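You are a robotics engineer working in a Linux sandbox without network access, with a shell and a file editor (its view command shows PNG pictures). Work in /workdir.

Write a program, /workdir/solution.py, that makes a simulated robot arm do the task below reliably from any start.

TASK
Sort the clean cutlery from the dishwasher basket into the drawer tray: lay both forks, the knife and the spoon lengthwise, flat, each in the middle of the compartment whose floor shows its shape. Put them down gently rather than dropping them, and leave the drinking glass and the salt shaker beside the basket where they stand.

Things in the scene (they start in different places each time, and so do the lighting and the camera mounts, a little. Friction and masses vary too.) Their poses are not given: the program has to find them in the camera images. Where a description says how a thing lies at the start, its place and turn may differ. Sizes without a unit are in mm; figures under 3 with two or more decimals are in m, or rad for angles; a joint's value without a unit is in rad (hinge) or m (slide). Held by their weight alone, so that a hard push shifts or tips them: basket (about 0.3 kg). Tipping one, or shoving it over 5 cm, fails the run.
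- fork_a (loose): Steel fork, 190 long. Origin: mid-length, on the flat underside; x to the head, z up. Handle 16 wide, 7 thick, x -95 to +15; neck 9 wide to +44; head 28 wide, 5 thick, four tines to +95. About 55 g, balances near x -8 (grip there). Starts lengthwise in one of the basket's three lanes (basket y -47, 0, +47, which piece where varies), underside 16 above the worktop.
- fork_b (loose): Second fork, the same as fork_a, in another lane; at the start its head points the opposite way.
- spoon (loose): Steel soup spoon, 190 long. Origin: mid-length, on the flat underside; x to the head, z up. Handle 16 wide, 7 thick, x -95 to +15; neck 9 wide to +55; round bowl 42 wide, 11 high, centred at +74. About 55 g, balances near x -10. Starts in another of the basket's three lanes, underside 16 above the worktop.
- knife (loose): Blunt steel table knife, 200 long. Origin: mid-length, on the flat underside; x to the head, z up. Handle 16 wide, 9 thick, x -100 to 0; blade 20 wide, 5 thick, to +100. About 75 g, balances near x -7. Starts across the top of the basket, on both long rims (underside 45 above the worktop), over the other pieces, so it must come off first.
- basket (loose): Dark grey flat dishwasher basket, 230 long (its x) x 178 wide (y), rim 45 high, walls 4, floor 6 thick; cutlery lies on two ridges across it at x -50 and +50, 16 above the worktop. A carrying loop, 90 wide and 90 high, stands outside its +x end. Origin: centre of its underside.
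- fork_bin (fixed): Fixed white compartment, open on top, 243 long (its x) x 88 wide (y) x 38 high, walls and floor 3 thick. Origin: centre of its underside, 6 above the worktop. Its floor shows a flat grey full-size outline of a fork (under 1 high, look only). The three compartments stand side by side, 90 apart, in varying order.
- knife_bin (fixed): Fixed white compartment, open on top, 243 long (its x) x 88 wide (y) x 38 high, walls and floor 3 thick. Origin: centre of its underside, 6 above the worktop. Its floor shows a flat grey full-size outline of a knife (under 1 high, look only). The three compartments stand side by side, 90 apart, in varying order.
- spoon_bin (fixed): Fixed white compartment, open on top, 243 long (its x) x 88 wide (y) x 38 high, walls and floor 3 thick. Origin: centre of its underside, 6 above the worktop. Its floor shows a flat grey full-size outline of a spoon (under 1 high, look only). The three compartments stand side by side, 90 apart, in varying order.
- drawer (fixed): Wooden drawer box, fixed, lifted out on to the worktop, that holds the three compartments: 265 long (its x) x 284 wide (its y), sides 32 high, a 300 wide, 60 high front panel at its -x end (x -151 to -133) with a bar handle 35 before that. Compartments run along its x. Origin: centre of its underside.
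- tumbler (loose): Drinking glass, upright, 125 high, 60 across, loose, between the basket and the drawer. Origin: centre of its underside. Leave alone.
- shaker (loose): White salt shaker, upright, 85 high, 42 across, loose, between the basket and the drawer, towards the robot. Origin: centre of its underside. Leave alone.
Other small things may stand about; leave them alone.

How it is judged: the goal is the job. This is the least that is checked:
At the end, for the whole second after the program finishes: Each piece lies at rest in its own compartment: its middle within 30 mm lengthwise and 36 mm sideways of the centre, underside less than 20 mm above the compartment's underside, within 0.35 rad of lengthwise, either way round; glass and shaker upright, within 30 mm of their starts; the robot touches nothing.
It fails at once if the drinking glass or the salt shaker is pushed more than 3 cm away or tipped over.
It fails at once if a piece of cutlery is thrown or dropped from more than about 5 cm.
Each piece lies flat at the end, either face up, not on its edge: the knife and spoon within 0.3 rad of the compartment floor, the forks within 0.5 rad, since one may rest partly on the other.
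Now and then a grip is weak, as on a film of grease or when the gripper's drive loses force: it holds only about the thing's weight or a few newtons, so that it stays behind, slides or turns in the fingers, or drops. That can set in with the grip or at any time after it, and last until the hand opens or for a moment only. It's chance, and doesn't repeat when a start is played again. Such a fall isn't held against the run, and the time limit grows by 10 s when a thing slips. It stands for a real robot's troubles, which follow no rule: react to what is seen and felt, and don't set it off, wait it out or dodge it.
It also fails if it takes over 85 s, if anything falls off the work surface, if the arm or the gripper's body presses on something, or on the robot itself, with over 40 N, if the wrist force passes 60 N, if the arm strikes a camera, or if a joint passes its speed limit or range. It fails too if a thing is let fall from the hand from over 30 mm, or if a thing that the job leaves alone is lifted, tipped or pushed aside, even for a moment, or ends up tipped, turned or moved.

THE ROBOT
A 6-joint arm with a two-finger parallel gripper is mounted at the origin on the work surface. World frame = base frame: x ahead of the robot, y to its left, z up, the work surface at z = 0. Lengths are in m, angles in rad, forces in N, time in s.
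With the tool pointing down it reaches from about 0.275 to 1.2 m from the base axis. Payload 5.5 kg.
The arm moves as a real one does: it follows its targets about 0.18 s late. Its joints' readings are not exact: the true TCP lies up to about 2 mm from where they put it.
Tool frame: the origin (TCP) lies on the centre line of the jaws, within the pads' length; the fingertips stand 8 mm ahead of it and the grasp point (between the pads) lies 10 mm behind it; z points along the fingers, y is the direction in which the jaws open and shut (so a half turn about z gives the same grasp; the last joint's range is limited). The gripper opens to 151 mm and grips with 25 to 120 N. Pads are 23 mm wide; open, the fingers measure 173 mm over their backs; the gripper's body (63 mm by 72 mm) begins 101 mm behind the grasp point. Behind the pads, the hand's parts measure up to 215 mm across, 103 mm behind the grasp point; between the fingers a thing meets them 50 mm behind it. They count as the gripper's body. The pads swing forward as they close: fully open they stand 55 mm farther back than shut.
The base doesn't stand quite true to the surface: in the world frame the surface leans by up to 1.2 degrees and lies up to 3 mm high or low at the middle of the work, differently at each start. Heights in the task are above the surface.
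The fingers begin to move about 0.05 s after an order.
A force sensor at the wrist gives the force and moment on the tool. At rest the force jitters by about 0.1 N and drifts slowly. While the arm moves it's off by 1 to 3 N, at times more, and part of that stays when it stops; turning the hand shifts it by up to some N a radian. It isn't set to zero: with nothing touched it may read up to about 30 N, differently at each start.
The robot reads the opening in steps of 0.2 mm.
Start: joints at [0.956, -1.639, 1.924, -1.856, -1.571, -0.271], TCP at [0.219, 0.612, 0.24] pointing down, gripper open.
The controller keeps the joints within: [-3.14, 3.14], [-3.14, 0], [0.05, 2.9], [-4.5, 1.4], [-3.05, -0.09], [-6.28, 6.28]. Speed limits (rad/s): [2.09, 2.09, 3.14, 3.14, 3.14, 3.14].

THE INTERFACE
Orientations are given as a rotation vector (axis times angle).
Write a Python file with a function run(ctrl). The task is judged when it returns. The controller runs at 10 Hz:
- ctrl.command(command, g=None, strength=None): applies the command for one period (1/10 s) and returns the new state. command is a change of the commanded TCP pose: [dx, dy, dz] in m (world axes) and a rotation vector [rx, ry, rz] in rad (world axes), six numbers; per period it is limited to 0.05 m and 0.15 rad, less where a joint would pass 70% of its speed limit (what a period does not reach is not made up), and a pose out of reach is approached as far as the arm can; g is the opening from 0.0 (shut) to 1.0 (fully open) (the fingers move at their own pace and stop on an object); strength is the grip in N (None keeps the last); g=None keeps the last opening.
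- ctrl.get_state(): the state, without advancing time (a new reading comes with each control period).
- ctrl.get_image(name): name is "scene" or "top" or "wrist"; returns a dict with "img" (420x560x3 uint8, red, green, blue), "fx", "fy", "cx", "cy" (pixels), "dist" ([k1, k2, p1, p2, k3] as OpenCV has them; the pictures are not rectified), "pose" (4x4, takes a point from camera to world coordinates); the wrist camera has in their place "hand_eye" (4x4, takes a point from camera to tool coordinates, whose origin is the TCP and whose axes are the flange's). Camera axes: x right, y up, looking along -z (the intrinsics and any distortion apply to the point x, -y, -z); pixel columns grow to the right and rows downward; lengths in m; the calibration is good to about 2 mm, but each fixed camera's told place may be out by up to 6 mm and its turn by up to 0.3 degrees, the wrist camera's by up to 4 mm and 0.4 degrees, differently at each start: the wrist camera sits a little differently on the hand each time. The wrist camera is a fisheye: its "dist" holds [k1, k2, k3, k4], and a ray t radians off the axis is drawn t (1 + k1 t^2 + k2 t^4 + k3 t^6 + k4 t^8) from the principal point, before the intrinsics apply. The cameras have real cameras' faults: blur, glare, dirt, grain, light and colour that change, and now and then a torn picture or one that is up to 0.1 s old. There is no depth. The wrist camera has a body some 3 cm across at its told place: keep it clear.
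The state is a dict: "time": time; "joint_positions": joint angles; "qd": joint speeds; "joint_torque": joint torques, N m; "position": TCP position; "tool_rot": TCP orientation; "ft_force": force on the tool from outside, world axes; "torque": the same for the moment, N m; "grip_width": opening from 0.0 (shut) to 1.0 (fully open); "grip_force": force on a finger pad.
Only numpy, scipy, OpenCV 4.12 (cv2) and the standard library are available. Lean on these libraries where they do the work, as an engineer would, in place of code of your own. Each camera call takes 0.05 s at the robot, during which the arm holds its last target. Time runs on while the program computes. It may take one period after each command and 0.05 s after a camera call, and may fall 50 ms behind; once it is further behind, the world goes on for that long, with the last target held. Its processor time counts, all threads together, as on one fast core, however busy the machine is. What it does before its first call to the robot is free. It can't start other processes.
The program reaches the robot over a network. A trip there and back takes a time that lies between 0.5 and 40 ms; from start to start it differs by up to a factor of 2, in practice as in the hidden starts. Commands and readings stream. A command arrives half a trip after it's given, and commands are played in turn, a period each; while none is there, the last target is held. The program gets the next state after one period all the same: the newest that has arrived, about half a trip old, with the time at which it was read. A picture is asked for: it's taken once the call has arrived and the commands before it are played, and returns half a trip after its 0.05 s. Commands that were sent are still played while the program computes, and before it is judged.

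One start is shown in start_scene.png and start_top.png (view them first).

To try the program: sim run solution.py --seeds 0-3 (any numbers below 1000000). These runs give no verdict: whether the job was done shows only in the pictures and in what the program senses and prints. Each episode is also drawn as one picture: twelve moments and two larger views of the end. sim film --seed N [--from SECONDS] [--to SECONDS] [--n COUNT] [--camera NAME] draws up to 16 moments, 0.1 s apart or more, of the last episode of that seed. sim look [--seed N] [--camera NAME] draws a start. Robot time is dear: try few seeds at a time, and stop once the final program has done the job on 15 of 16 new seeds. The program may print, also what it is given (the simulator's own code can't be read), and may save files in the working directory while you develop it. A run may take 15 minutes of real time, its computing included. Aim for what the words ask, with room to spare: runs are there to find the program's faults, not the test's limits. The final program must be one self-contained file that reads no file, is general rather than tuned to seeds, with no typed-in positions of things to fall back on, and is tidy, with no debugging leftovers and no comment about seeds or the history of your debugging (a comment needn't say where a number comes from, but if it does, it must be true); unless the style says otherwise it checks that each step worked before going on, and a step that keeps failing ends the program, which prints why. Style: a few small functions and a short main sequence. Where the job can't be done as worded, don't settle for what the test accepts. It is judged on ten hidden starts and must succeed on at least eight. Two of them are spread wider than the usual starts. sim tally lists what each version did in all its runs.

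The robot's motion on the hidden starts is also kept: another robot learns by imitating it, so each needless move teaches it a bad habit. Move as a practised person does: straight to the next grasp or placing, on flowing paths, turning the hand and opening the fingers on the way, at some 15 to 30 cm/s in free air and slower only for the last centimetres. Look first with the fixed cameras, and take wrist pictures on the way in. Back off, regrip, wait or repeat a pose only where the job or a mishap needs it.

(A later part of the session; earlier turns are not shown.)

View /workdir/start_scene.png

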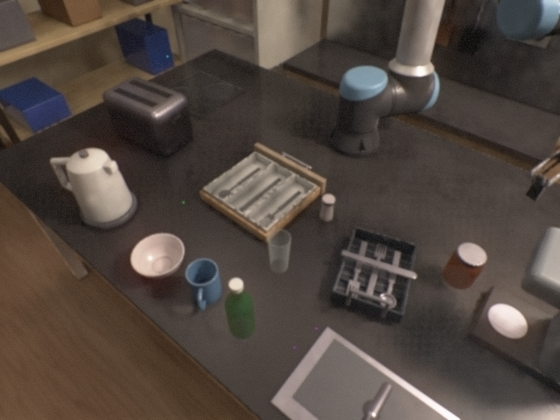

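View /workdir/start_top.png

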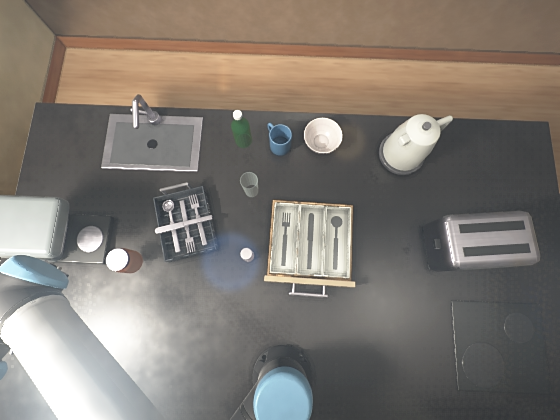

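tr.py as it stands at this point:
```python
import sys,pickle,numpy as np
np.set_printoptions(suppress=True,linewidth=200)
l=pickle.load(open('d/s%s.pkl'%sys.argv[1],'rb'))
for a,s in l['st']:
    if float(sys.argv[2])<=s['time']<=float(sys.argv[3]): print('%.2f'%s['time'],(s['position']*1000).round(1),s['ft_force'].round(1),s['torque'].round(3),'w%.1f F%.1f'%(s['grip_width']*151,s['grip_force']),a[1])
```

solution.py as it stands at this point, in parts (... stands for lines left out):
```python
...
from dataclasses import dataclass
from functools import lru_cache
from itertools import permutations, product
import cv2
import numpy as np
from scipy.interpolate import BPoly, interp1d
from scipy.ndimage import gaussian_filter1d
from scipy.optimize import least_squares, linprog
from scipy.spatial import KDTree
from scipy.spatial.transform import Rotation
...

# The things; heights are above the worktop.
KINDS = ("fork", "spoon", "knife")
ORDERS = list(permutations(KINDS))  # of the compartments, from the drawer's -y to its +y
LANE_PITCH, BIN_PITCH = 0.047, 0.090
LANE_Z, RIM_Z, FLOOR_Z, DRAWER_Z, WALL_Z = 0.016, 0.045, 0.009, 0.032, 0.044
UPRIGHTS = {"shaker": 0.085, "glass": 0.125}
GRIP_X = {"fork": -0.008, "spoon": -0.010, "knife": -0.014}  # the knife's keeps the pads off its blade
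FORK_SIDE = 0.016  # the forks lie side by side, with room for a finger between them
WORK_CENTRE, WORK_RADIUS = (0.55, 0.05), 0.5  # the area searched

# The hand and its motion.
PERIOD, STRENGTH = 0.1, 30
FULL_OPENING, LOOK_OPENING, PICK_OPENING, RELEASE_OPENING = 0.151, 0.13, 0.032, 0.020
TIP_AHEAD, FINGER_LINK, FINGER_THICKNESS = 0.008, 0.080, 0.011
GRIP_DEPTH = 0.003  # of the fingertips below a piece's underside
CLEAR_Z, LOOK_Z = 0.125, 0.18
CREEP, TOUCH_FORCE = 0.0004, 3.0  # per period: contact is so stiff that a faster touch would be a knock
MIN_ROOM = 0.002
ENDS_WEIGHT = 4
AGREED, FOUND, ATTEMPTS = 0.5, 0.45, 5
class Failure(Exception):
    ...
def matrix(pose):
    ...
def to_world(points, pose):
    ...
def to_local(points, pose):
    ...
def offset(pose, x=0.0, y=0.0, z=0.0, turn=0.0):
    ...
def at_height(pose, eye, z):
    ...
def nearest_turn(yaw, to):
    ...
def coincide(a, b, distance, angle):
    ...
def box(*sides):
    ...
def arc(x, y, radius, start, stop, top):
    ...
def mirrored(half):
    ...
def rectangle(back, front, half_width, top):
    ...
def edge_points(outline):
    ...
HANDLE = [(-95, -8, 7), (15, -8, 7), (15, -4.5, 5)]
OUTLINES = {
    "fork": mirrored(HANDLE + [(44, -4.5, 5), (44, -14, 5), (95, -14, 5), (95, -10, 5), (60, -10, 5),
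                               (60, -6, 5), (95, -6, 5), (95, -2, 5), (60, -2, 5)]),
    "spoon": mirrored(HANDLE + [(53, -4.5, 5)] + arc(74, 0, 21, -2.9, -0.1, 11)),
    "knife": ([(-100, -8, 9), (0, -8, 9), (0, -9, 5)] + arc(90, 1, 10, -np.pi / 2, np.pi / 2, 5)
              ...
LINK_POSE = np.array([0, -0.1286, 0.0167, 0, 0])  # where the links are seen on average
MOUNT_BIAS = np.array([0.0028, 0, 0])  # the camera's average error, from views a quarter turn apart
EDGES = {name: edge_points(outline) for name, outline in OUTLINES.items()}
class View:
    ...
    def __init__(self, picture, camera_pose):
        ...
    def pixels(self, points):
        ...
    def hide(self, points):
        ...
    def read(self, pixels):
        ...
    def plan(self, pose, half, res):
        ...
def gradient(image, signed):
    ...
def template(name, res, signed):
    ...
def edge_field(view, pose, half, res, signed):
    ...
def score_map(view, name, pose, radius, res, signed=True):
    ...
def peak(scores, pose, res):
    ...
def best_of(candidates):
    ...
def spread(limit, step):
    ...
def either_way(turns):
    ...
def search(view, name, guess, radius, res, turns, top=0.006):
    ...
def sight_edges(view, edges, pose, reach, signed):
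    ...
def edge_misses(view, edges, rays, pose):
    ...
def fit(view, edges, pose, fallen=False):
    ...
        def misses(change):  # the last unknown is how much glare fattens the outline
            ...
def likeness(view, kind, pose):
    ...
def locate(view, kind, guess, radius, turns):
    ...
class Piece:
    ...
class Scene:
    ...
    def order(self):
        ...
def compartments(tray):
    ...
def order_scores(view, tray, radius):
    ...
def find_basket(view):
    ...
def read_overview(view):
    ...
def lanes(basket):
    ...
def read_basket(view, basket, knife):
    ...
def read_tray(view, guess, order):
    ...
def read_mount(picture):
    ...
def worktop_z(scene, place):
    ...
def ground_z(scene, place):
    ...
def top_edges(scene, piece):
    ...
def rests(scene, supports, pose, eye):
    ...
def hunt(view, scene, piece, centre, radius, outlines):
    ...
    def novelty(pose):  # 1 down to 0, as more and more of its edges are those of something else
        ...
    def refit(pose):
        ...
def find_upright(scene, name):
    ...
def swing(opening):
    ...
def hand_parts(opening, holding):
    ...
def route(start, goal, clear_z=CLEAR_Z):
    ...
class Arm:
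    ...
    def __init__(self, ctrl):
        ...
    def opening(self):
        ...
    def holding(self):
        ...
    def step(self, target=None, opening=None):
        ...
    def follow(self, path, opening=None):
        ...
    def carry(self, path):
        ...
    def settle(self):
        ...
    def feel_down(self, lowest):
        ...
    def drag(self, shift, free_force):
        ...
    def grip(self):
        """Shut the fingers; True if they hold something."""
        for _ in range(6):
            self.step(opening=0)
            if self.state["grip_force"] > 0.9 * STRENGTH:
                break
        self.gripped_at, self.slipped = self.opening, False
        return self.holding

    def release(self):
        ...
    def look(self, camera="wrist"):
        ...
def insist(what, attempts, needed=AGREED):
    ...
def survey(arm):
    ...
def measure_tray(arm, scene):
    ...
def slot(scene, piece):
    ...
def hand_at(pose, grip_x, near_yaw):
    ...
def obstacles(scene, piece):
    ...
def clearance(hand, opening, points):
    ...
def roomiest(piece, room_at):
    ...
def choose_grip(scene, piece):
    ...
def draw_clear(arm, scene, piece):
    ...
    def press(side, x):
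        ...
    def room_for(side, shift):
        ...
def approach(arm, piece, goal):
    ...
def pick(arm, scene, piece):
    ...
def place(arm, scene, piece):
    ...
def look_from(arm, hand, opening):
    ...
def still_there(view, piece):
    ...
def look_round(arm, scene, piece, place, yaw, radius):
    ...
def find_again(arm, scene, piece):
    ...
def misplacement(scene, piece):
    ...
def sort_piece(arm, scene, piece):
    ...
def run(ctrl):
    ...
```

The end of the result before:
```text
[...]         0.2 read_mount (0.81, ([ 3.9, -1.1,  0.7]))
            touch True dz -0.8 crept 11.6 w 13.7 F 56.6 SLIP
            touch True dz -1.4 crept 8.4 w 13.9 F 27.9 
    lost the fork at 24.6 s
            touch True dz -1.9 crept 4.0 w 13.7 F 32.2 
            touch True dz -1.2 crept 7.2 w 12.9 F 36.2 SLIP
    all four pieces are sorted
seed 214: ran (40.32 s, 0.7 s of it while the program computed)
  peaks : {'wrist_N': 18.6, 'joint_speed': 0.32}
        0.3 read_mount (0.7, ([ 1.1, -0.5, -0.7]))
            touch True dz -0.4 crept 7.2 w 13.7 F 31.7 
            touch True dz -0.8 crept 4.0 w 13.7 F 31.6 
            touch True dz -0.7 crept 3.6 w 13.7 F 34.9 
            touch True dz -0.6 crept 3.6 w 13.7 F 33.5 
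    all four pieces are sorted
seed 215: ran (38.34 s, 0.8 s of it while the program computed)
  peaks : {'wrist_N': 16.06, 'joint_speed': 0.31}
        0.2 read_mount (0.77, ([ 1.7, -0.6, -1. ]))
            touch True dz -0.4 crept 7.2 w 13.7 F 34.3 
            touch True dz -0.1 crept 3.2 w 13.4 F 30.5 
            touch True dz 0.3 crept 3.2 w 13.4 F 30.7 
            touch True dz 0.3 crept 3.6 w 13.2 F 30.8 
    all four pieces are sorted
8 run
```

```bash
cd /workdir; python3 - <<'E'
import cv2,glob,numpy as np,os
ims=[]
for s in [202]+list(range(208,216)):
    f=max(glob.glob('pics/film_*_%d.png'%s),key=os.path.getmtime); m=cv2.imread(f); ims.append(m[675:,:600])
cv2.imwrite('m.png',np.vstack([np.hstack(ims[i:i+3]) for i in (0,3,6)]))
E
python3 tr.py 208 4.3 6 | cut -c1-130; python3 tr.py 208 12 13;  python3 tr.py 211 9.8 19.5 | awk '{print $1,$2,$3,$4,$5,$(NF-2),$(NF-1)}' | paste - - 
```

View /workdir/m.png

```text
4.35 [447.  375.2  56. ] [-11.8  -1.7   0.4] [ 0.011 -0.096 -0.067] w32.0 F0.0 None
4.45 [447.1 375.2  54.9] [-11.4  -1.9   1.1] [ 0.014 -0.097 -0.076] w32.0 F0.0 None
4.55 [447.  375.2  54.6] [-11.6  -2.    1. ] [ 0.008 -0.098 -0.074] w30.5 F0.0 0.0
4.65 [447.2 375.3  54.5] [-12.4  -2.9  12.5] [-0.13   0.086  0.131] w15.6 F30.3 0.0
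4.75 [447.6 375.4  54.9] [-10.7  -1.5   4. ] [ 0.086 -0.45  -0.06 ] w13.7 F49.9 None
4.85 [447.  375.2  55.6] [-11.5  -2.   -0.6] [ 0.005 -0.081 -0.077] w13.7 F49.2 None
4.95 [446.8 375.1  59.4] [-12.   -1.7  -0.8] [ 0.006 -0.089 -0.075] w13.7 F49.2 None
5.05 [446.8 375.1  67.5] [-11.6  -2.2  -0.9] [ 0.013 -0.091 -0.07 ] w13.7 F49.2 None
5.15 [446.9 375.2  80.4] [-11.2  -2.2  -1.1] [ 0.013 -0.087 -0.076] w13.7 F49.2 None
5.25 [447.1 375.2  97.6] [-11.7  -1.5   0.2] [ 0.107 -0.076 -0.055] w13.7 F49.2 None
5.35 [447.8 372.8 117. ] [-11.7  -0.5   0.3] [ 0.313 -0.033 -0.081] w13.7 F49.2 None
5.45 [449.5 363.3 133.9] [-11.9  -0.9   1.4] [ 0.28  -0.048 -0.078] w13.7 F49.2 None
5.55 [451.9 346.7 145.6] [-12.8  -1.9   1.8] [ 0.134 -0.074 -0.088] w13.7 F49.2 None
5.65 [454.8 326.2 153.1] [-11.9  -1.5   0.3] [ 0.059 -0.067 -0.096] w13.7 F49.2 None
5.75 [457.9 304.3 158. ] [-11.2  -1.5  -0.5] [ 0.031 -0.095 -0.109] w13.7 F49.2 None
5.85 [461.  281.7 161.4] [-11.9  -1.1   1. ] [ 0.015 -0.088 -0.113] w13.7 F49.2 None
5.95 [464.3 258.7 163.7] [-11.3  -3.6   0.5] [ 0.004 -0.091 -0.122] w13.7 F49.2 None
12.04 [ 540.8 -252.1   18.6] [-13.1  -1.7   0.2] [-0.012 -0.071 -0.141] w13.7 F49.2 None
12.14 [ 540.8 -252.1   18.2] [-12.9  -1.9   0.4] [-0.011 -0.073 -0.143] w13.7 F49.2 None
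12.24 [ 540.7 -252.1   17.8] [-13.2  -1.7   0.4] [-0.012 -0.069 -0.139] w13.7 F49.2 None
12.34 [ 540.8 -252.    17.4] [-13.3  -2.    0.3] [ 0.001 -0.08  -0.128] w13.7 F49.2 None
12.44 [ 540.8 -252.    17. ] [-12.9  -1.9   0.3] [-0.004 -0.062 -0.131] w13.7 F49.2 None
12.54 [ 540.7 -252.1   16.6] [-12.6  -2.1   0. ] [-0.009 -0.075 -0.136] w13.7 F49.2 None
12.64 [ 540.7 -252.1   16.2] [-12.8  -1.6   0.4] [-0.005 -0.068 -0.138] w13.7 F49.2 None
12.74 [ 540.8 -252.1   15.8] [-12.5  -1.6   0. ] [ 0.002 -0.073 -0.128] w13.7 F49.2 None
12.84 [ 540.8 -252.    15.4] [-12.8  -1.5   0.3] [-0.011 -0.068 -0.137] w13.7 F49.2 None
12.94 [ 540.8 -252.1   15.2] [-18.7   2.9  15.1] [ 1.804  2.282 -0.082] w13.7 F55.7 None
9.88 [651.7 -31.9 18.6] [ w13.7 F30.0	9.97 [651.8 -31.9 18.3] [ w13.7 F30.0
10.07 [651.7 -31.9 17.8] [ w13.7 F30.0	10.18 [651.7 -31.9 17.4] [ w13.7 F30.0
10.28 [651.7 -31.9 17. ] w13.7 F30.0	10.38 [651.8 -31.9 16.7] [ w13.7 F30.0
10.47 [651.7 -31.9 16.2] [ w13.7 F30.0	10.57 [651.8 -32. 15.9] [ w13.7 F30.0
10.68 [651.8 -31.9 15.4] [ w13.7 F30.0	10.78 [651.8 -31.9 15. ] w13.7 F30.2
10.88 [651.8 -31.9 14.9] [-13.8 w13.7 F37.6	10.97 [651.8 -31.9 14.7] [ w16.4 F0.3
11.07 [651.9 -32. 14.6] [ w20.1 F0.0	11.18 [651.8 -32. 14.8] [ w20.1 F0.0
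11.28 [651.7 -31.9 16.2] [ w20.1 F0.0	11.38 [651.6 -31.9 20.5] [ w20.1 F0.0
11.47 [651.7 -31.9 29. ] w20.1 F0.0	11.57 [651.8 -31.9 42.1] [ w20.1 F0.0
11.68 [651.9 -32. 59.4] [ w20.1 F0.0	11.78 [652.2 -32. 79.4] [ w20.1 F0.0
11.88 [652.3 -31.9 100.4] [ w20.1 F0.0	11.97 [651.3 -30.2 121.5] [ w22.6 F0.0
12.07 [647.2 -22.9 141.3] [ w32.0 F0.0	12.18 [639.1 -8.5 157.4] [ w32.0 F0.0
12.28 [628. 11. 169.3] [ w32.0 F0.0	12.38 [615.1 33.6 177.2] [ w32.0 F0.0
12.47 [601.3 57.6 181.9] [ w32.0 F0.0	12.57 [587.1 82.3 183.7] [ w32.0 F0.0
12.68 [572.9 107.1 182.9] [ w32.0 F0.0	12.78 [558.8 131.6 179.5] [ w32.0 F0.0
12.88 [545.3 155. 172.9] [ w32.0 F0.0	12.97 [533.2 175.9 162.3] [ w32.0 F0.0
13.07 [524.2 191.4 147.1] [ w32.0 F0.0	13.18 [519.3 199.7 128.4] [ w32.0 F0.0
13.36 [516. 203.9 96.2] [ w32.0 F0.0	13.46 [516. 204.4 82.9] [ w32.0 F0.0
13.56 [515.6 204.6 67.2] [ w32.0 F0.0	13.66 [515.1 204.6 52.4] [ w32.0 F0.0
13.76 [514.7 204.6 40.3] [ w32.0 F0.0	13.86 [514.4 204.6 31.2] [ w32.0 F0.0
13.96 [514.2 204.6 25.6] [ w32.0 F0.0	14.06 [514.2 204.6 22.9] [ w32.0 F0.0
14.16 [514.3 204.6 21.9] [ w29.3 F0.0	14.26 [514.3 204.7 21.6] [-17.6 w14.2 F26.0
14.36 [514.7 204.7 21.9] [ w13.7 F30.1	14.46 [514.7 204.7 21.9] [ w13.7 F29.6
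14.56 [514.2 204.7 22.9] [ w13.7 F29.9	14.66 [514.1 204.6 27.3] [ w13.7 F29.9
14.76 [514.1 204.6 36.2] [ w13.7 F29.9	14.86 [514.3 204.6 50. ] w13.7 F29.9
14.96 [514.5 204.7 68.1] [ w13.7 F29.9	15.06 [514.8 204.6 88.7] [ w13.7 F29.9
15.16 [515.2 204. 110.3] [ w13.7 F29.9	15.26 [517.5 198.4 131.1] [ w13.7 F29.9
15.36 [523.1 184.7 148.5] [ w13.7 F29.9	15.46 [531.2 164.5 161.6] [ w13.7 F29.9
15.56 [540.7 140.5 170.8] [ w13.7 F29.9	15.66 [551.1 114.5 177.1] [ w13.7 F29.9
15.76 [561.7 87.7 181.1] [ w13.7 F29.9	15.86 [572.6 60.3 183.4] [ w13.7 F29.9
15.96 [583.5 32.7 184.2] [ w13.7 F29.9	16.06 [594.4 5. 183.6] [ w13.7 F29.9
16.16 [605.3 -22.5 181.3] [ w13.7 F29.9	16.26 [616. -49.7 177.2] [ w13.7 F29.9
16.36 [626.5 -76.1 171. ] w13.7 F29.9	16.46 [ 636.1 -100.7 161.4] w13.7 F29.9
16.56 [ 643.8 -120.3 147.4] w13.7 F29.9	16.66 [ 647.9 -131.5 128.7] w13.7 F29.9
16.76 [ 649.6 -136. 107.9] w13.7 F29.9	16.86 [ 650. -137.5 86.7] w13.7 F29.9
16.96 [ 650.1 -138. 67.1] w13.7 F29.9	17.06 [ 650. -138. 50.4] w13.7 F29.9
17.16 [ 650. -138.1 37.3] w13.7 F29.9	17.26 [ 649.8 -138. 27.5] w13.7 F29.9
17.36 [ 649.8 -138. 21.5] w13.7 F29.9	17.46 [ 649.8 -138. 18.4] w13.7 F29.9
17.56 [ 649.8 -138.1 17.1] w13.7 F29.9	17.66 [ 649.9 -138. 16.4] w13.7 F29.9
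17.76 [ 649.9 -138.1 15.9] w13.7 F29.9	17.86 [ 649.9 -138.1 15.5] w13.7 F29.9
17.96 [ 649.9 -138.1 15. w13.7 F29.9	18.06 [ 649.9 -138.1 14.7] w13.7 F29.9
18.16 [ 649.9 -138.1 14.3] w13.7 F29.9	18.26 [ 650. -138.1 14. w13.7 F34.9
18.36 [ 650. -138.1 13.8] w16.1 F0.8	18.46 [ 650. -138.1 13.7] w20.1 F0.0
18.56 [ 649.9 -138.1 14. w20.1 F0.0	18.66 [ 649.8 -138.1 15.4] w20.1 F0.0
18.76 [ 649.8 -138. 19.7] w20.1 F0.0	18.86 [ 649.8 -138. 28.2] w20.1 F0.0
18.96 [ 649.9 -138.1 41.4] w20.1 F0.0	19.06 [ 650.1 -138.2 58.8] w20.1 F0.0
19.16 [ 650.3 -138.3 78.9] w20.1 F0.0	19.26 [ 650.4 -138.1 99.9] w20.1 F0.0
19.36 [ 649.7 -135.6 121. w22.6 F0.0	19.46 [ 646.9 -125.8 139.8] w32.0 F0.0
```

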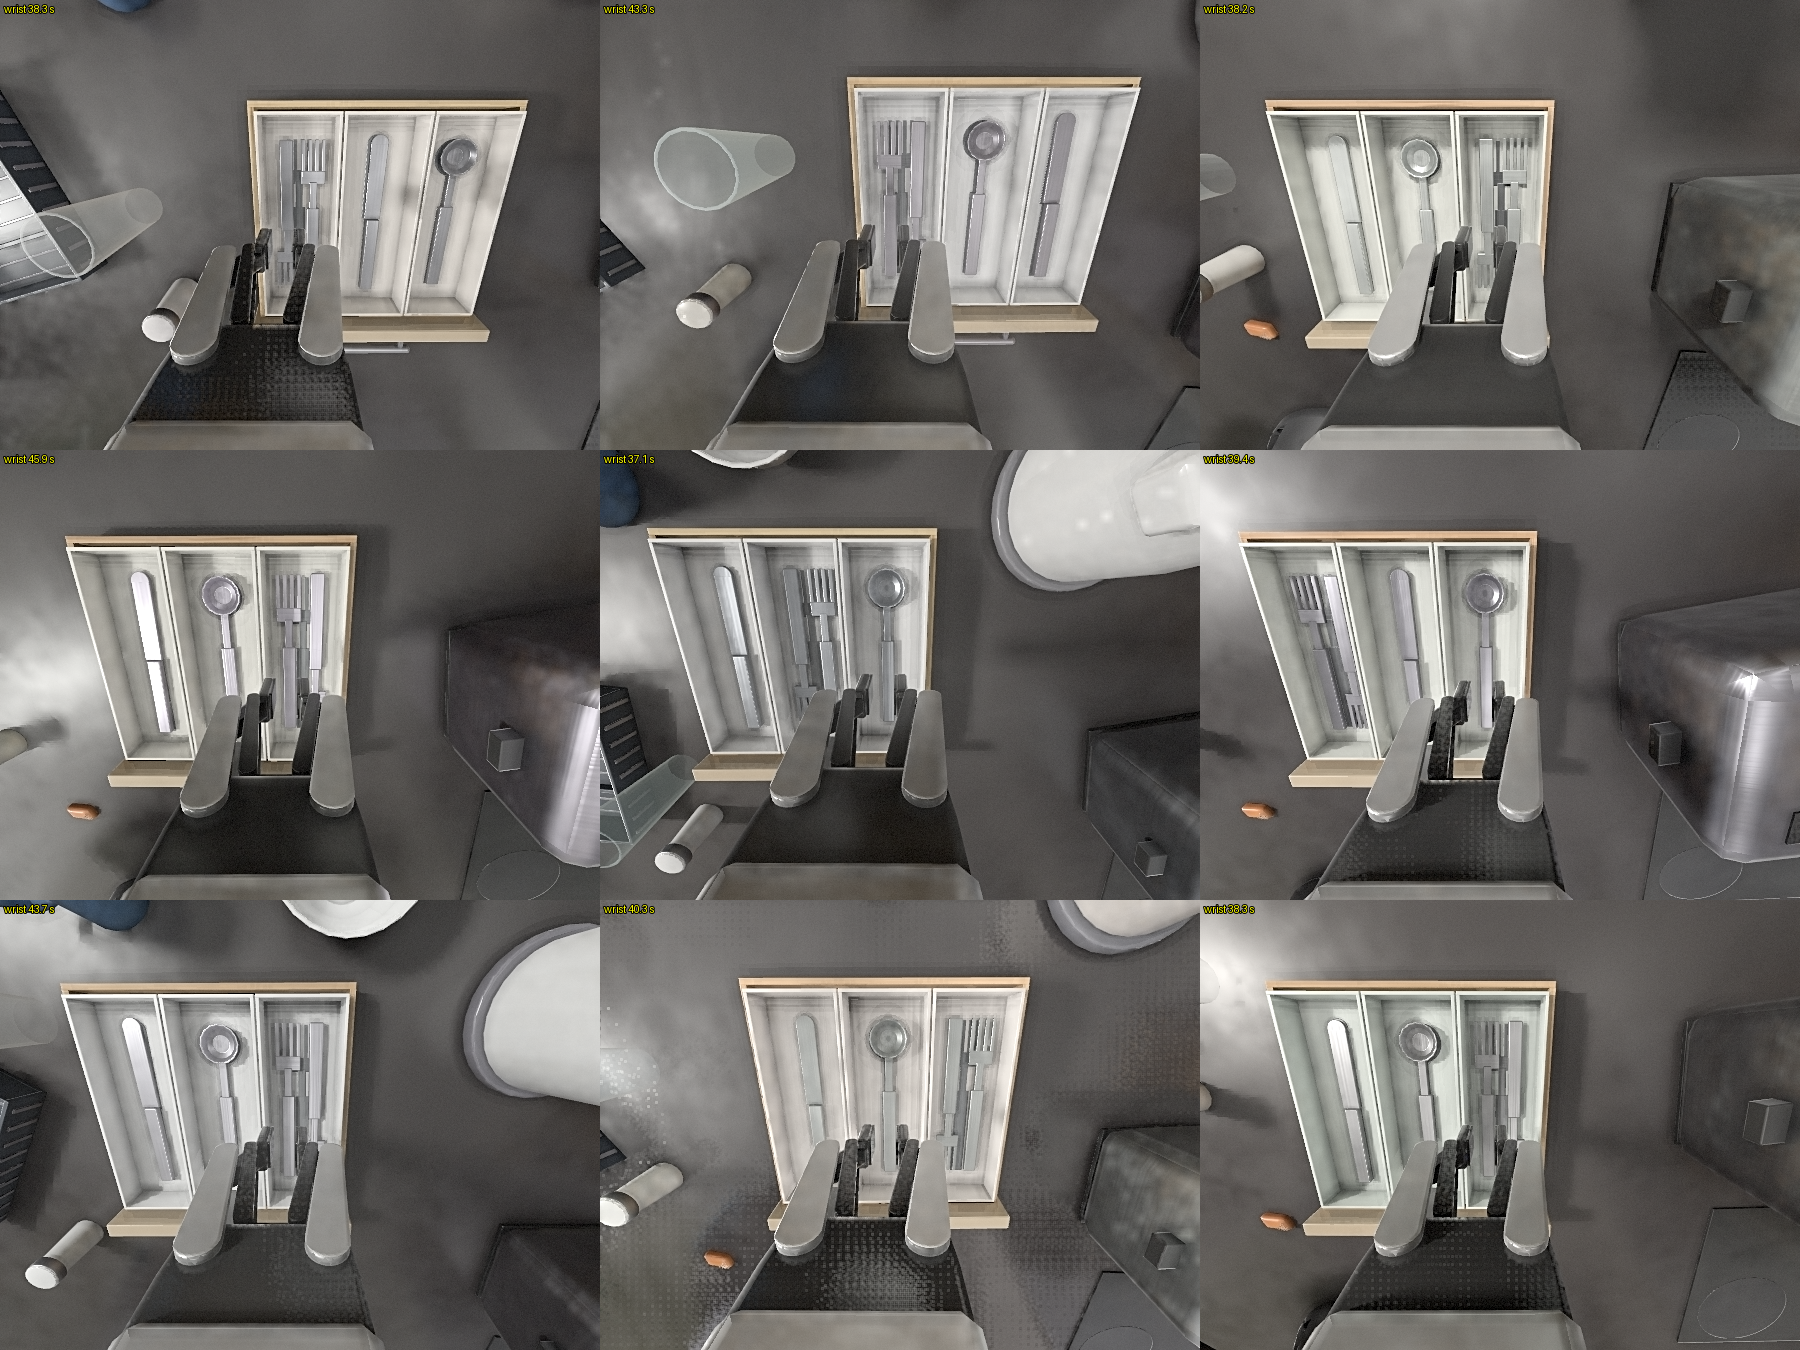

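```bash
cd /workdir; python3 - <<'E'
s=open('solution.py').read()
def rep(a,b):
    global s
    assert s.count(a)==1,a
    s=s.replace(a,b)
rep('"knife": -0.014','"knife": -0.0155')
rep('''        for _ in range(6):
            self.step(opening=0)
            if self.state["grip_force"] > 0.9 * STRENGTH:
                break
''','''        self.step(opening=0)
        for _ in range(10):
            before = self.opening
            self.step()
            if before - self.opening < 0.001:
                break
''')
open('solution.py','w').write(s)
E
sed -n '1,50p;265,470p' solution.py; awk 'length>120{print FILENAME": "FNR}' solution.py
```

```bash
cd /workdir; sed -n '470,$p' solution.py
```

```text
"""Sort the cutlery from the dishwasher basket into the drawer tray.

A fixed camera gives the rough layout, the wrist camera the exact poses, and a
light touch the moment to let go. A piece that slips out is found and picked again.

A thing's pose is (x, y, z, yaw, pitch). A hand pose is (x, y, z, yaw), pointing down.
Lengths are in m, but for the outlines, which are in mm.
"""
from dataclasses import dataclass
from functools import lru_cache
from itertools import permutations, product

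import cv2
import numpy as np
from scipy.interpolate import BPoly, interp1d
from scipy.ndimage import gaussian_filter1d
from scipy.optimize import least_squares, linprog
from scipy.spatial import KDTree
from scipy.spatial.transform import Rotation

cv2.setNumThreads(1)

# The things; heights are above the worktop.
KINDS = ("fork", "spoon", "knife")
ORDERS = list(permutations(KINDS))  # of the compartments, from the drawer's -y to its +y
LANE_PITCH, BIN_PITCH = 0.047, 0.090
LANE_Z, RIM_Z, FLOOR_Z, DRAWER_Z, WALL_Z = 0.016, 0.045, 0.009, 0.032, 0.044
UPRIGHTS = {"shaker": 0.085, "glass": 0.125}
GRIP_X = {"fork": -0.008, "spoon": -0.010, "knife": -0.0155}  # the knife's keeps the pads off its blade
FORK_SIDE = 0.016  # the forks lie side by side, with room for a finger between them
WORK_CENTRE, WORK_RADIUS = (0.55, 0.05), 0.5  # the area searched

# The hand and its motion.
PERIOD, STRENGTH = 0.1, 30
FULL_OPENING, LOOK_OPENING, PICK_OPENING, RELEASE_OPENING = 0.151, 0.13, 0.032, 0.020
TIP_AHEAD, FINGER_LINK, FINGER_THICKNESS = 0.008, 0.080, 0.011
GRIP_DEPTH = 0.003  # of the fingertips below a piece's underside
CLEAR_Z, LOOK_Z = 0.125, 0.18
CREEP, TOUCH_FORCE = 0.0004, 3.0  # per period: contact is so stiff that a faster touch would be a knock
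MIN_ROOM = 0.002
ENDS_WEIGHT = 4
AGREED, FOUND, ATTEMPTS = 0.5, 0.45, 5


class Failure(Exception):
    """A step that keeps failing."""


# ---------------------------------------------------------------- geometry

        def misses(change):  # the last unknown is how much glare fattens the outline
            moved = pose + change[:-1] @ basis
            return np.r_[edge_misses(view, rows, rays, moved) - change[-1], change[:-1] * stiffness]

        result = least_squares(misses, np.zeros(len(free) + 1), loss="cauchy", f_scale=0.0005,
                               x_scale="jac", gtol=None, ftol=1e-3, max_nfev=10)
        pose = pose + result.x[:-1] @ basis
    agree = np.abs(result.fun[:len(rows)]) < 0.0007
    return np.sqrt(agree[ends].mean() * agree[~ends].mean()), pose


def likeness(view, kind, pose):
    """How clearly both the ends and the sides of a piece show at a pose, dark or bright: 0 to 1."""
    res, half, edges = 0.001, np.array([108, 28]), EDGES[kind]
    near = edges[:, None, :2] + spread(res, res)[:, None] * edges[:, None, 3:5]
    found = cv2.remap(edge_field(view, offset(pose, z=0.005), half, res, signed=False),
                      np.float32(near / res + half), None, cv2.INTER_NEAREST)
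    doubled = 2 * np.arctan2(edges[:, 4], edges[:, 3])[:, None]
    match = (found[..., 0] * np.cos(doubled) + found[..., 1] * np.sin(doubled)).max(axis=1)
    ends, head = np.abs(edges[:, 3]) > 0.7, edges[:, 0] > 0.015
    parts = [match[part].mean() for part in (ends, ~ends & head, ~ends & ~head)]
    return np.cbrt(np.prod(np.maximum(parts, 0)))


def locate(view, kind, guess, radius, turns):
    """Search for a piece near a guess and fit it: (agreement, pose)."""
    return fit(view, EDGES[kind], search(view, kind, guess, radius, 0.002, turns)[1])


# ---------------------------------------------------------------- finding the things

@dataclass(eq=False)
class Piece:
    kind: str
    pose: np.ndarray
    grip_x: float = 0.0
    just_seen: bool = False
    fallen: bool = False
    placed: bool = False


@dataclass
class Scene:
    overview: View  # from a fixed camera, with the basket and the drawer hidden
    basket: np.ndarray  # at the height of its ridges
    tray: np.ndarray  # at the height of its floor
    votes: np.ndarray  # for each of ORDERS
    pieces: list
    tray_measured: bool = False
    floor_error: float = None  # felt minus seen, once a piece has been set down

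    @property
    def order(self):
        return ORDERS[self.votes.argmax()]


def compartments(tray):
    return [offset(tray, y=side * BIN_PITCH) for side in (-1, 0, 1)]


def order_scores(view, tray, radius):
    """How well each of ORDERS explains the dark outlines on the tray's floor."""
    scores = []
    for turn in spread(0.04, 0.04):
        maps = [{kind: score_map(view, kind, pose, radius, 0.003) for kind in KINDS}
                for pose in compartments(offset(tray, turn=turn))]
        scores.append([-sum(m[kind] for m, kind in zip(maps, order)).min() / 3 for order in ORDERS])
    return np.max(scores, axis=0)


def find_basket(view):
    """Search the work area for three bright bars with a fourth across: (score, pose)."""
    found, pitch = [], 8
    res = LANE_PITCH / pitch
    for yaw in spread(np.pi / 2, 0.09):
        pose = np.r_[WORK_CENTRE, LANE_Z, yaw, 0]
        along = score_map(view, "bar", offset(pose, z=0.006), WORK_RADIUS, res)
        across = score_map(view, "bar", offset(pose, z=0.035, turn=np.pi / 2), WORK_RADIUS, res)
        across = cv2.dilate(cv2.rotate(across, cv2.ROTATE_90_CLOCKWISE), np.ones((3, 4 * pitch + 1)))
        parts = [np.roll(along, lane * pitch, axis=0) for lane in (-1, 0, 1)] + [across]
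        found.append(peak((np.mean(parts, axis=0) + np.min(parts, axis=0)) / 2, pose, res))
    return best_of(found)


def read_overview(view):
    """The rough layout from a fixed camera: (score, scene)."""
    drawer_score, tray = search(view, "drawer", np.r_[WORK_CENTRE, FLOOR_Z, 0, 0], WORK_RADIUS, 0.008,
                                spread(0.8, 0.08), DRAWER_Z - FLOOR_Z)
    votes = order_scores(view, tray, 0.015)
    view.hide(to_world(box((-0.155, 0.135), (-0.145, 0.145), (0, WALL_Z)), tray))
    basket_score, basket = find_basket(view)
    across = offset(basket, z=RIM_Z - LANE_Z, turn=np.pi / 2)
    _, knife = search(view, "bar", across, 0.09, 0.003, spread(0.2, 0.05))
    view.hide(to_world(box((-0.11, 0.11), (-0.085, 0.085), [0]), basket))
    return min(drawer_score, basket_score), Scene(view, basket, tray, votes, [Piece("knife", knife)])


def lanes(basket):
    return [offset(basket, y=side * LANE_PITCH) for side in (-1, 0, 1)]


def read_basket(view, basket, knife):
    """The four pieces near their rough places, knife first: (agreement, pieces)."""
    fits = [locate(view, "knife", knife, 0.03, either_way(spread(0.09, 0.045)))]
    view.hide(to_world(EDGES["knife"][:, :3], fits[0][1]))
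    _, basket = best_of(peak(sum(score_map(view, "bar", lane, 0.03, 0.003) for lane in lanes(pose)), pose, 0.003)
                        for pose in (offset(basket, turn=turn) for turn in spread(0.08, 0.04)))
    found = [{kind: search(view, kind, lane, 0.02, 0.002, either_way(spread(0.1, 0.05))) for kind in ("fork", "spoon")}
             for lane in lanes(basket)]
    spoon_lane = max(found, key=lambda lane: lane["spoon"][0] - lane["fork"][0])
    kinds = ["spoon" if lane is spoon_lane else "fork" for lane in found]
    fits += [fit(view, EDGES[kind], lane[kind][1]) for lane, kind in zip(found, kinds)]
    agreements, poses = map(np.array, zip(*fits))
    heights = np.array([RIM_Z, LANE_Z, LANE_Z, LANE_Z])
    heights += np.median(poses[:, 2] - heights)
    pieces = [Piece(kind, at_height(pose, view.eye, z)) for kind, pose, z in zip(["knife"] + kinds, poses, heights)]
    return min(agreements[0], np.median(agreements)), pieces


def read_tray(view, guess, order):
    """The exact pose of the tray's floor, from its outlines and the drawer's rim: (agreement, pose)."""
    found, radius, res = [], 0.024, 0.003
    for turn in spread(0.06, 0.03):
        tray = offset(guess, turn=turn)
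        outlines = sum(score_map(view, kind, pose, radius, res) for kind, pose in zip(order, compartments(tray)))
        rim = score_map(view, "drawer", offset(tray, z=DRAWER_Z - FLOOR_Z), radius, res)
        found.append(peak(rim / 2 - outlines, tray, res))
    flat_and_dark = [1, 1, 0, -1, -1, 0]
    edges = [EDGES[kind] * flat_and_dark + [0, (i - 1) * BIN_PITCH, 0, 0, 0, 0] for i, kind in enumerate(order)]
    sides_and_back = EDGES["drawer"][EDGES["drawer"][:, 0] > -0.1] + [0, 0, DRAWER_Z - FLOOR_Z, 0, 0, 0]
    return fit(view, np.vstack(edges + [sides_and_back]), best_of(found)[1])


def read_mount(picture):
    """How far the wrist camera sits from its told place, from the open hand's links: (agreement, shift)."""
    view = View(picture, picture["hand_eye"][[1, 2, 0, 3]])
    edges = np.vstack([EDGES["link"], EDGES["link"] * [-1, 1, 1, -1, 1, 1]])
    fits = [fit(view, edges, offset(LINK_POSE, *shift)) for shift in product((-0.002, 0.002), repeat=3)]
    fits += [fit(view, edges, pose) for _, pose in fits]
    agreement, pose = best_of((agreement * (np.linalg.norm((pose - LINK_POSE)[:3]) < 0.0055), pose)
                              for agreement, pose in fits)
    return agreement, (LINK_POSE - pose)[[2, 0, 1]] + MOUNT_BIAS


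def worktop_z(scene, place):
    """The height of the worktop, which is taken to lean as it does from the tray to the basket."""
    start, run = scene.tray[2] - FLOOR_Z, (scene.basket - scene.tray)[:2]
    return start + (scene.basket[2] - LANE_Z - start) * (place[:2] - scene.tray[:2]) @ run / (run @ run)


def ground_z(scene, place):
    """The height of the tray's floor, the basket's floor or the worktop, whichever is under a point."""
    for pose, half, height in ((scene.tray, (0.133, 0.142), FLOOR_Z), (scene.basket, (0.115, 0.089), 0.006)):
        if np.all(np.abs(to_local(place, pose)[:2]) < half):
            return worktop_z(scene, place) + height
    return worktop_z(scene, place)


def top_edges(scene, piece):
    """Points along the tops of the basket, the drawer and the other pieces."""
    things = [(name, scene.basket) for name in ("basket", "ridges", "loop")]
    things += [("panel", scene.tray), ("pull", scene.tray), ("drawer", offset(scene.tray, z=DRAWER_Z - FLOOR_Z))]
    things += [("bin", pose) for pose in compartments(scene.tray)]
    things += [(other.kind, other.pose) for other in scene.pieces if other is not piece]
    return np.vstack([to_world(EDGES[name][:, :3], pose) for name, pose in things])


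def rests(scene, supports, pose, eye):
    """The ways a piece seen at a pose could lie: slid along the line of sight and tilted, as low as it can get.

    Whether an end just catches a wall, and which way the piece tips over one, are both tried.
    """
    level, ends, found = np.r_[pose[:2], 0, pose[3], 0], np.array([-0.09, 0.09]), []
    x, y, z = to_local(supports, level).T
    ground = [ground_z(scene, offset(level, x=end)[:3]) for end in ends]
    for reach, balance in ((0.085, -0.008), (0.105, -0.02), (0.105, 0.004)):
        under = (np.abs(x) < reach) & (np.abs(y) < 0.004)
        walls = under & (z > max(ground) + 0.02)
        under &= ~(walls & (walls.sum() > 25))  # it would not stay on a wall that runs along it
        arms = np.r_[x[under], ends]
        height, slope = linprog([1, balance], -np.c_[np.ones_like(arms), arms], -np.r_[z[under], ground],
                                bounds=(None, None)).x
        if not any(abs(other[2] - height) < 0.002 and abs(np.tan(other[4]) + slope) < 0.03 for other in found):
            found.append(np.r_[at_height(pose, eye, height)[:4], -np.arctan(slope)])
    return found


def hunt(view, scene, piece, centre, radius, outlines):
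    """A fallen piece anywhere round a point, told from known things and the named outlines: (score, pose)."""
    def novelty(pose):  # 1 down to 0, as more and more of its edges are those of something else
        known = known_edges.query(view.pixels(to_world(edges[:, :3], pose)))[0] < 2.6
        return np.interp(known.mean(), [0.35, 0.85], [1, 0])

    def refit(pose):
        fitted = [fit(view, edges, rest, fallen=True)[1] for rest in rests(scene, supports, pose, view.eye)]
        return best_of((likeness(view, piece.kind, pose) * novelty(pose), pose) for pose in fitted)

    edges, supports = EDGES[piece.kind], top_edges(scene, piece)
    painted = [to_world(EDGES[kind][:, :3] * [1, 1, 0], pose)
               for kind, pose in zip(scene.order, compartments(scene.tray)) if kind in outlines]
    painted += [to_world(EDGES["bin"][:, :3] * [1, 1, 0], pose) for pose in compartments(scene.tray)]
    known_edges, peaks, guesses, res = KDTree(view.pixels(np.vstack([supports] + painted))), [], [], 0.0025
    for z, yaw in product((0.015, 0.046), np.arange(0, 2 * np.pi, 0.07)):
        plane = np.r_[centre, worktop_z(scene, centre) + z, yaw, 0]
        scores = score_map(view, piece.kind, plane, radius, res, signed=False)
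        peaks += [peak(scores, plane, res) for _ in range(3)]
solution.py: 476
```

```text
        peaks += [peak(scores, plane, res) for _ in range(3)]
    for _, top in sorted(peaks, key=lambda candidate: -candidate[0]):
        pose = offset(top, z=-0.006)
        if len(guesses) < 20 and novelty(pose) > 0.4 and not any(coincide(pose, g, 0.008, 0.08) for g in guesses):
            guesses.append(pose)
    ranked = sorted(map(refit, guesses), key=lambda candidate: -candidate[0])
    return best_of([refit(offset(pose, x=x)) for _, pose in ranked[:3] for x in spread(0.007, 0.007)] + [(0.0, piece.pose)])


def find_upright(scene, name):
    """The top rim of the glass or the shaker, which stand between the basket and the drawer."""
    foot, res = np.r_[(scene.basket + scene.tray)[:2] / 2, 0, 0, 0], 0.003
    planes = [offset(foot, z=share * UPRIGHTS[name]) for share in (0, 1, 1)]
    scores = sum(score_map(scene.overview, name, plane, 0.3, res, signed=name == "shaker") for plane in planes)
    return to_world(EDGES[name][:, :3], peak(scores, planes[-1], res)[1])


# ---------------------------------------------------------------- the arm

def swing(opening):
    """How far the pads stand back from where they are when shut."""
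    return FINGER_LINK - np.sqrt(FINGER_LINK ** 2 - (opening / 2) ** 2)


def hand_parts(opening, holding):
    """Point sets, in the tool frame, whose hulls cover the hand and its load in the wrist picture."""
    gap, back = opening / 2, swing(opening)
    pad = box((-0.014, 0.014), (gap - 0.001, gap + 0.013), (0.01 - back, -0.05 - back))
    links = np.vstack([box((-0.02, 0.02), (gap, gap + 0.036), [-0.04 - 1.3 * back]),
                       box((-0.02, 0.023), (0.004, 0.034), [-0.14])])
    parts = [part * [1, side, 1] for part in (pad, links) for side in (-1, 1)]
    parts.append(box((-0.03, 0.025), (-0.036, 0.036), (-0.13, -0.16)))
    return parts + [box((-0.12, 0.12), (-0.012, 0.012), [0])] * holding


def route(start, goal, clear_z=CLEAR_Z):
    """Hand poses, one a period: straight up, over an arch that clears the glass, straight down."""
    rise, fall = start.copy(), goal.copy()
    rise[2], fall[2] = max(start[2], clear_z), max(goal[2], clear_z)
    lift = np.array([0, 0, min(0.08, np.linalg.norm((goal - start)[:2]) / 2), 0])
    corners = np.array([rise, rise + lift * (start[2] < clear_z), fall + lift * (goal[2] < clear_z), fall])
    arch = BPoly(corners[:, None], [0, 1])(np.linspace(0, 1, 200))
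    path = np.vstack([np.linspace(start, rise, 200), arch, np.linspace(fall, goal, 200)])

    # Heights and turns are weighted, so that the hand slows where it climbs, sinks or turns much.
    lengths = np.linalg.norm(np.diff(path, axis=0) * [1, 1, 1.35, 0.25], axis=1) + 1e-9
    done = np.cumsum(lengths) - lengths / 2
    speeds = np.minimum(0.3, np.sqrt(2 * np.minimum(0.7 * done, 0.5 * (lengths.sum() - done))))
    times = np.r_[0, np.cumsum(lengths / speeds)]
    return interp1d(times, path, axis=0)(np.linspace(0, times[-1], int(times[-1] / PERIOD) + 2)[1:])


class Arm:
    """The robot, its commanded hand pose and its wrist camera."""

    def __init__(self, ctrl):
        self.ctrl, self.state = ctrl, ctrl.get_state()
        x_axis = Rotation.from_rotvec(self.state["tool_rot"]).apply([1, 0, 0])
        self.target = np.r_[self.state["position"], np.arctan2(x_axis[1], x_axis[0])]
        self.camera_shift = np.zeros(3)
        self.gripped_at, self.slipped = 0.0, False

    @property
    def opening(self):
        return self.state["grip_width"] * FULL_OPENING

    @property
    def holding(self):
        return bool(self.opening > 0.002 and self.state["grip_force"] > 0.2)

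    def step(self, target=None, opening=None):
        change = np.zeros(4) if target is None else target - self.target
        self.target = self.target + change
        self.state = self.ctrl.command(np.r_[change[:3], 0, 0, change[3]],
                                       None if opening is None else opening / FULL_OPENING, STRENGTH)

    def follow(self, path, opening=None):
        """Move along a path, and set the fingers once they are clear of the walls."""
        for target in path:
            self.step(target, opening if self.state["position"][2] > 0.09 else None)

    def carry(self, path):
        """Move along a path with a piece; False as soon as it is gone."""
        for target in path:
            self.slipped |= abs(self.opening - self.gripped_at) > 0.0005
            lowest = path[-1, 2] + 0.004 * self.slipped  # one that has slipped may stick out below the fingers
            self.step(np.r_[target[:2], max(target[2], min(lowest, self.target[2])), target[3]])
            if not self.holding:  # sink no farther, and see whether the fingers catch it again
                self.follow([np.r_[target[:2], max(self.target[2], self.state["position"][2]), target[3]]] * 2)
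                if not self.holding:
                    return False
        return True

    def settle(self):
        for _ in range(5):
            if np.linalg.norm(self.state["position"] - self.target[:3]) > 0.0015:
                self.step()

    def feel_down(self, lowest):
        """Creep down to a height; True if something is touched on the way."""
        first = self.state["ft_force"][2]
        while self.target[2] > lowest:
            before = self.state["ft_force"][2]
            self.step(self.target - [0, 0, CREEP, 0])
            if self.state["ft_force"][2] > min(before + TOUCH_FORCE, first + 5 * TOUCH_FORCE):
                return True
        return False

    def drag(self, shift, free_force):
        """Slide sideways while pressing down with about 10 N more than the force read in free air."""
        steps = int(np.linalg.norm(shift) / 0.002) + 1
        for _ in range(steps):
            self.step(self.target + np.r_[shift / steps, (self.state["ft_force"][2] - free_force - 10) / 200e3, 0])
        self.step()

    def grip(self):
        """Shut the fingers; True if they hold something."""
        self.step(opening=0)
        for _ in range(10):
            before = self.opening
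            self.step()
            if before - self.opening < 0.001:
                break
        self.gripped_at, self.slipped = self.opening, False
        return self.holding

    def release(self):
        self.step(self.target + [0, 0, 0.001, 0], RELEASE_OPENING)
        for _ in range(10):
            self.step()
            if self.opening > RELEASE_OPENING - 0.002:
                return
        raise Failure("the fingers do not open")

    def look(self, camera="wrist"):
        picture = self.ctrl.get_image(camera)
        if camera != "wrist":
            return View(picture, picture["pose"])
        states = self.state, self.ctrl.get_state()  # the picture is taken between the two
        self.state, tool, mount = states[1], np.eye(4), np.array(picture["hand_eye"])
        tool[:3, :3] = Rotation.from_rotvec([state["tool_rot"] for state in states]).mean().as_matrix()
        tool[:3, 3] = np.mean([state["position"] for state in states], axis=0)
        mount[:3, 3] += self.camera_shift
        view = View(picture, tool @ mount)
        for part in hand_parts(self.opening, self.holding):
            view.hide(part @ tool[:3, :3].T + tool[:3, 3])
        return view


# ---------------------------------------------------------------- the job

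def insist(what, attempts, needed=AGREED):
    """The result of the first of some lazy (score, result) attempts that is good enough."""
    for score, result in attempts:
        if score >= needed:
            return result
    raise Failure(f"cannot make out {what}")


def survey(arm):
    """Calibrate the wrist camera, find the rough layout, and read the basket on the way to the knife."""
    arm.camera_shift = insist("the hand in the wrist picture",
                              (read_mount(arm.ctrl.get_image("wrist")) for _ in range(ATTEMPTS)), 0.4)
    scene = insist("the basket and the drawer",
                   (read_overview(arm.look(camera)) for camera in ("top", "top", "scene", "scene")), 0.38)
    knife = scene.pieces[0].pose
    arm.follow(route(arm.target, np.r_[knife[:2], LOOK_Z, nearest_turn(knife[3], arm.target[3])]), LOOK_OPENING)
    arm.settle()
    scene.pieces = insist("the cutlery in the basket",
                          (read_basket(arm.look(), scene.basket, knife) for _ in range(ATTEMPTS)))
    scene.pieces[0].just_seen = True
    scene.basket = np.mean([np.r_[piece.pose[:3], nearest_turn(piece.pose[3], scene.basket[3]), 0]
                            for piece in scene.pieces[1:]], axis=0)
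    return scene


def measure_tray(arm, scene):
    view = arm.look()
    scene.votes += order_scores(view, scene.tray, 0.021)
    return read_tray(view, scene.tray, scene.order)


def slot(scene, piece):
    """The pose in which a piece belongs."""
    centre = compartments(scene.tray)[scene.order.index(piece.kind)]
    if piece.kind == "fork":
        taken = [to_local(other.pose[:3], centre)[1] for other in scene.pieces
                 if other.kind == "fork" and other.placed]
        centre = offset(centre, y=-FORK_SIDE * np.sign(taken[0]) if taken else -FORK_SIDE)
    centre[2] = ground_z(scene, centre[:3])
    return centre


def hand_at(pose, grip_x, near_yaw):
    """The hand pose that holds a piece."""
    return np.r_[offset(pose, x=grip_x)[:3] + [0, 0, TIP_AHEAD - GRIP_DEPTH], nearest_turn(pose[3], near_yaw)]


def obstacles(scene, piece):
    """Points that the hand must miss on its way down to a piece."""
    return np.vstack([top_edges(scene, piece)] + [find_upright(scene, name) for name in UPRIGHTS if piece.fallen])


def clearance(hand, opening, points):
    """The sideways gap from the fingers, and the wider links above them, to the points they pass."""
    x, y, height = np.abs(to_local(points[points[:, 2] > hand[2] - TIP_AHEAD - 0.003], np.r_[hand, 0])).T
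    fingers = np.maximum(x - 0.012, y - opening / 2 - FINGER_THICKNESS)
    links = np.maximum(x - 0.022, y - opening / 2 - 0.033)[height > 0.046]
    return min(fingers.min(initial=1), links.min(initial=1))


def roomiest(piece, room_at):
    """Of the places along the handle, the nearest to the balance point with room enough: (room, place)."""
    shifts = np.arange(-0.072, 0.001 if piece.kind == "knife" else 0.01, 0.004)
    rooms = np.array([room_at(GRIP_X[piece.kind] + shift) for shift in shifts])
    best = np.argmax(np.minimum(rooms, 0.008 if piece.fallen else 0.004) - 0.05 * np.abs(shifts))
    return rooms[best], GRIP_X[piece.kind] + shifts[best]


def choose_grip(scene, piece):
    """Where along the handle to grip, or None if there is no room for the hand."""
    if not any(other.fallen for other in scene.pieces):
        return GRIP_X[piece.kind]
    points = obstacles(scene, piece)
    room, x = roomiest(piece, lambda x: clearance(hand_at(piece.pose, x, 0), PICK_OPENING, points))
    return x if room > MIN_ROOM else None


def draw_clear(arm, scene, piece):
    """Press the shut fingers on a hemmed-in piece and slide it out sideways; False if it has nowhere to go."""
    def press(side, x):
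        return hand_at(offset(piece.pose, y=side * 0.008, z=GRIP_DEPTH + 0.008), x, arm.target[3])

    def room_for(side, shift):
        moved = offset(piece.pose, y=side * shift)
        return roomiest(piece, lambda x: min(clearance(press(side, x), 0, points),
                                             clearance(hand_at(moved, x, 0), PICK_OPENING, points), 0.007))

    points = obstacles(scene, piece)
    room, x, side, shift = best_of((*room_for(side, shift), side, shift)
                                   for shift, side in product((0.014, 0.02, 0.026), (-1, 1)))
    if room <= MIN_ROOM:
        return False
    arm.follow(route(arm.target, press(side, x) + [0, 0, 0.009, 0]), 0)
    arm.settle()
    free_force, piece.fallen = arm.state["ft_force"][2], True
    if arm.feel_down(press(side, x)[2] - 0.006):
        arm.drag(side * shift * matrix(piece.pose)[:2, 1], free_force)
    return True


def approach(arm, piece, goal):
    """Go down to a hand pose, checking the piece on the way unless it was just seen."""
    path = route(arm.target, goal)
    if piece.just_seen:
        arm.follow(path, PICK_OPENING)
        return True
    split = np.flatnonzero(path[:, 2] > goal[2] + 0.07)[-1] + 2
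    arm.follow(path[:split], PICK_OPENING)
    for trusted in (0.004, 0.015):  # a larger shift may be a stale picture, so it has to show in a second one
        agreement, pose = locate(arm.look(), piece.kind, piece.pose, 0.014, spread(0.04, 0.04))
        if agreement >= AGREED and abs(to_local(pose[:3], piece.pose)[1]) < trusted:
            piece.pose[[0, 1, 3]] = pose[[0, 1, 3]]
            change = (hand_at(piece.pose, piece.grip_x, goal[3]) - goal) * [1, 1, 0, 1]
            arm.follow(path[split:] + np.minimum(1, np.linspace(0.3, 1.6, len(path) - split))[:, None] * change)
            return True
    return False


def pick(arm, scene, piece):
    """Take hold of a piece. The height of a fallen one is less sure, so the fingers feel their way."""
    goal = hand_at(piece.pose, piece.grip_x, arm.target[3])
    reached = approach(arm, piece, goal + [0, 0, 0.007 * piece.fallen, 0])
    piece.just_seen = False
    if not reached:
        return False
    if piece.fallen and arm.feel_down(goal[2] - 0.003):
        arm.follow([arm.target + [0, 0, swing(PICK_OPENING) + 0.001, 0]] * 3)  # the pads come forward as they shut
    arm.settle()
    return arm.grip()


def place(arm, scene, piece):
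    """Carry a piece to its compartment, lower it until it is felt to be down, and let go."""
    turn = 0 if np.cos(piece.pose[3] - arm.target[3]) > 0 else np.pi
    clear_z = CLEAR_Z + 0.12 * abs(piece.pose[4])  # one end of a sloping piece hangs low
    if not scene.tray_measured:
        above = hand_at(offset(slot(scene, piece), z=clear_z + 0.01, turn=turn), piece.grip_x, scene.tray[3])
        if not arm.carry(route(arm.target, above, clear_z)):
            return False
        arm.settle()
        scene.tray = insist("the tray", (measure_tray(arm, scene) for _ in range(ATTEMPTS)), 0.45)
        scene.tray_measured = True
    pose = offset(slot(scene, piece), turn=turn)
    touch = hand_at(offset(pose, z=GRIP_DEPTH), piece.grip_x, scene.tray[3])
    unsure = any(other.fallen for other in scene.pieces if other.kind == piece.kind)
    margin = 0.011 if unsure else 0.006 if scene.floor_error is None else 0.0028 + scene.floor_error
    held = arm.carry(route(arm.target, touch + [0, 0, margin, 0], clear_z))
    if not held and np.linalg.norm(arm.state["position"] - touch[:3]) > 0.015:  # nearer, it is as good as down
        return False
    if held and not arm.feel_down(touch[2] - 0.01):
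        raise Failure(f"the floor of the {piece.kind}'s compartment is not where it was seen")
    if held and not unsure and not arm.slipped:
        scene.floor_error = arm.state["position"][2] - touch[2]
    arm.release()
    piece.pose = pose
    return True


def look_from(arm, hand, opening):
    arm.follow(route(arm.target, hand), opening)
    arm.settle()
    return arm.look()


def still_there(view, piece):
    """Whether a piece lies about where it did, at the same height; if so its pose is updated."""
    agreement, pose = locate(view, piece.kind, piece.pose, 0.012, spread(0.08, 0.04))
    found = agreement > 0.6 and abs(pose[2] - piece.pose[2]) < 0.008 and likeness(view, piece.kind, pose) > 0.4
    if found:
        piece.pose[[0, 1, 3]] = pose[[0, 1, 3]]
    return found


def look_round(arm, scene, piece, place, yaw, radius):
    """Look round a point for a fallen piece, and see whether it has moved the others: (score, pose)."""
    behind = place - 0.05 * np.array([np.cos(yaw), np.sin(yaw)])  # so that the fingers hide little
    view = look_from(arm, np.r_[behind, LOOK_Z, yaw], LOOK_OPENING)
    for other in scene.pieces:
        if other is not piece and not other.placed:
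            still_there(view, other)
    if not scene.tray_measured:
        agreement, tray = read_tray(view, scene.tray, scene.order)
        scene.tray = tray if agreement > 0.8 else scene.tray
    score, pose = hunt(view, scene, piece, place, radius, KINDS)
    home = slot(scene, piece)[:2]
    if score < FOUND and np.linalg.norm(place - home) < 0.07:  # then it may lie right on its own outline
        return hunt(view, scene, piece, home, 0.025, set(KINDS) - {piece.kind})
    return score, pose


def find_again(arm, scene, piece):
    """Look for a lost piece: where it lay, if the hand is still over it, then round where it was lost."""
    here, piece.just_seen = arm.target[:2].copy(), True
    if not piece.fallen and np.linalg.norm(here - piece.pose[:2]) < 0.03:
        if still_there(look_from(arm, np.r_[here, max(arm.target[2], CLEAR_Z), arm.target[3]], PICK_OPENING), piece):
            return
    for place in (here, here - [0.1, 0], here + [0.1, 0], scene.basket[:2], scene.tray[:2]):
        score, pose = look_round(arm, scene, piece, place, arm.target[3], 0.2)
        yaw = nearest_turn(pose[3], arm.target[3])
        sure = score > FOUND + 0.1 and coincide(np.r_[pose[:3], yaw], np.r_[place, 0, arm.target[3]], 0.07, 0.6)
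        if score > FOUND - 0.1 and not sure:
            score, pose = look_round(arm, scene, piece, pose[:2], yaw, 0.025)
        if score > FOUND:
            piece.pose, piece.fallen = pose, True
            return
    raise Failure(f"cannot find the {piece.kind} again")


def misplacement(scene, piece):
    """How far a piece's ends lie sideways from their places; infinite unless it is flat in its compartment."""
    centre = compartments(scene.tray)[scene.order.index(piece.kind)]
    x, y, z = np.abs(to_local(piece.pose[:3], centre))
    may_be_the_outline = coincide(piece.pose, centre, 0.004, 0.04)  # only a grip can tell
    if x > 0.03 or y > 0.04 or z > 0.012 or abs(piece.pose[4]) > 0.15 or may_be_the_outline:
        return np.inf
    return max(abs(to_local(offset(piece.pose, x=end)[:3], slot(scene, piece))[1]) for end in (-0.095, 0.095))


def sort_piece(arm, scene, piece):
    """Move one piece to its compartment, fetching it again if it slips away."""
    for _ in range(ATTEMPTS):
        piece.grip_x = choose_grip(scene, piece)
        if piece.grip_x is not None:
            if pick(arm, scene, piece) and place(arm, scene, piece):
                return
            print(f"lost the {piece.kind} at {arm.state['time']:.1f} s")
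        elif not draw_clear(arm, scene, piece):
            break
        find_again(arm, scene, piece)
        if misplacement(scene, piece) < 0.01:
            break
    error = misplacement(scene, piece)
    if error == np.inf:
        raise Failure(f"cannot get hold of the {piece.kind}")
    print(f"the {piece.kind} fell into its compartment and stays there, {1000 * error:.0f} mm off its place")


def run(ctrl):
    arm = Arm(ctrl)
    try:
        scene = survey(arm)
        for piece in scene.pieces:
            sort_piece(arm, scene, piece)
            piece.placed = True
        print("all four pieces are sorted")
    except Failure as failure:
        print("stopped:", failure)
    arm.follow(route(arm.target, np.r_[arm.target[:2], max(arm.target[2], 0.1), arm.target[3]], 0))
    arm.settle()
```

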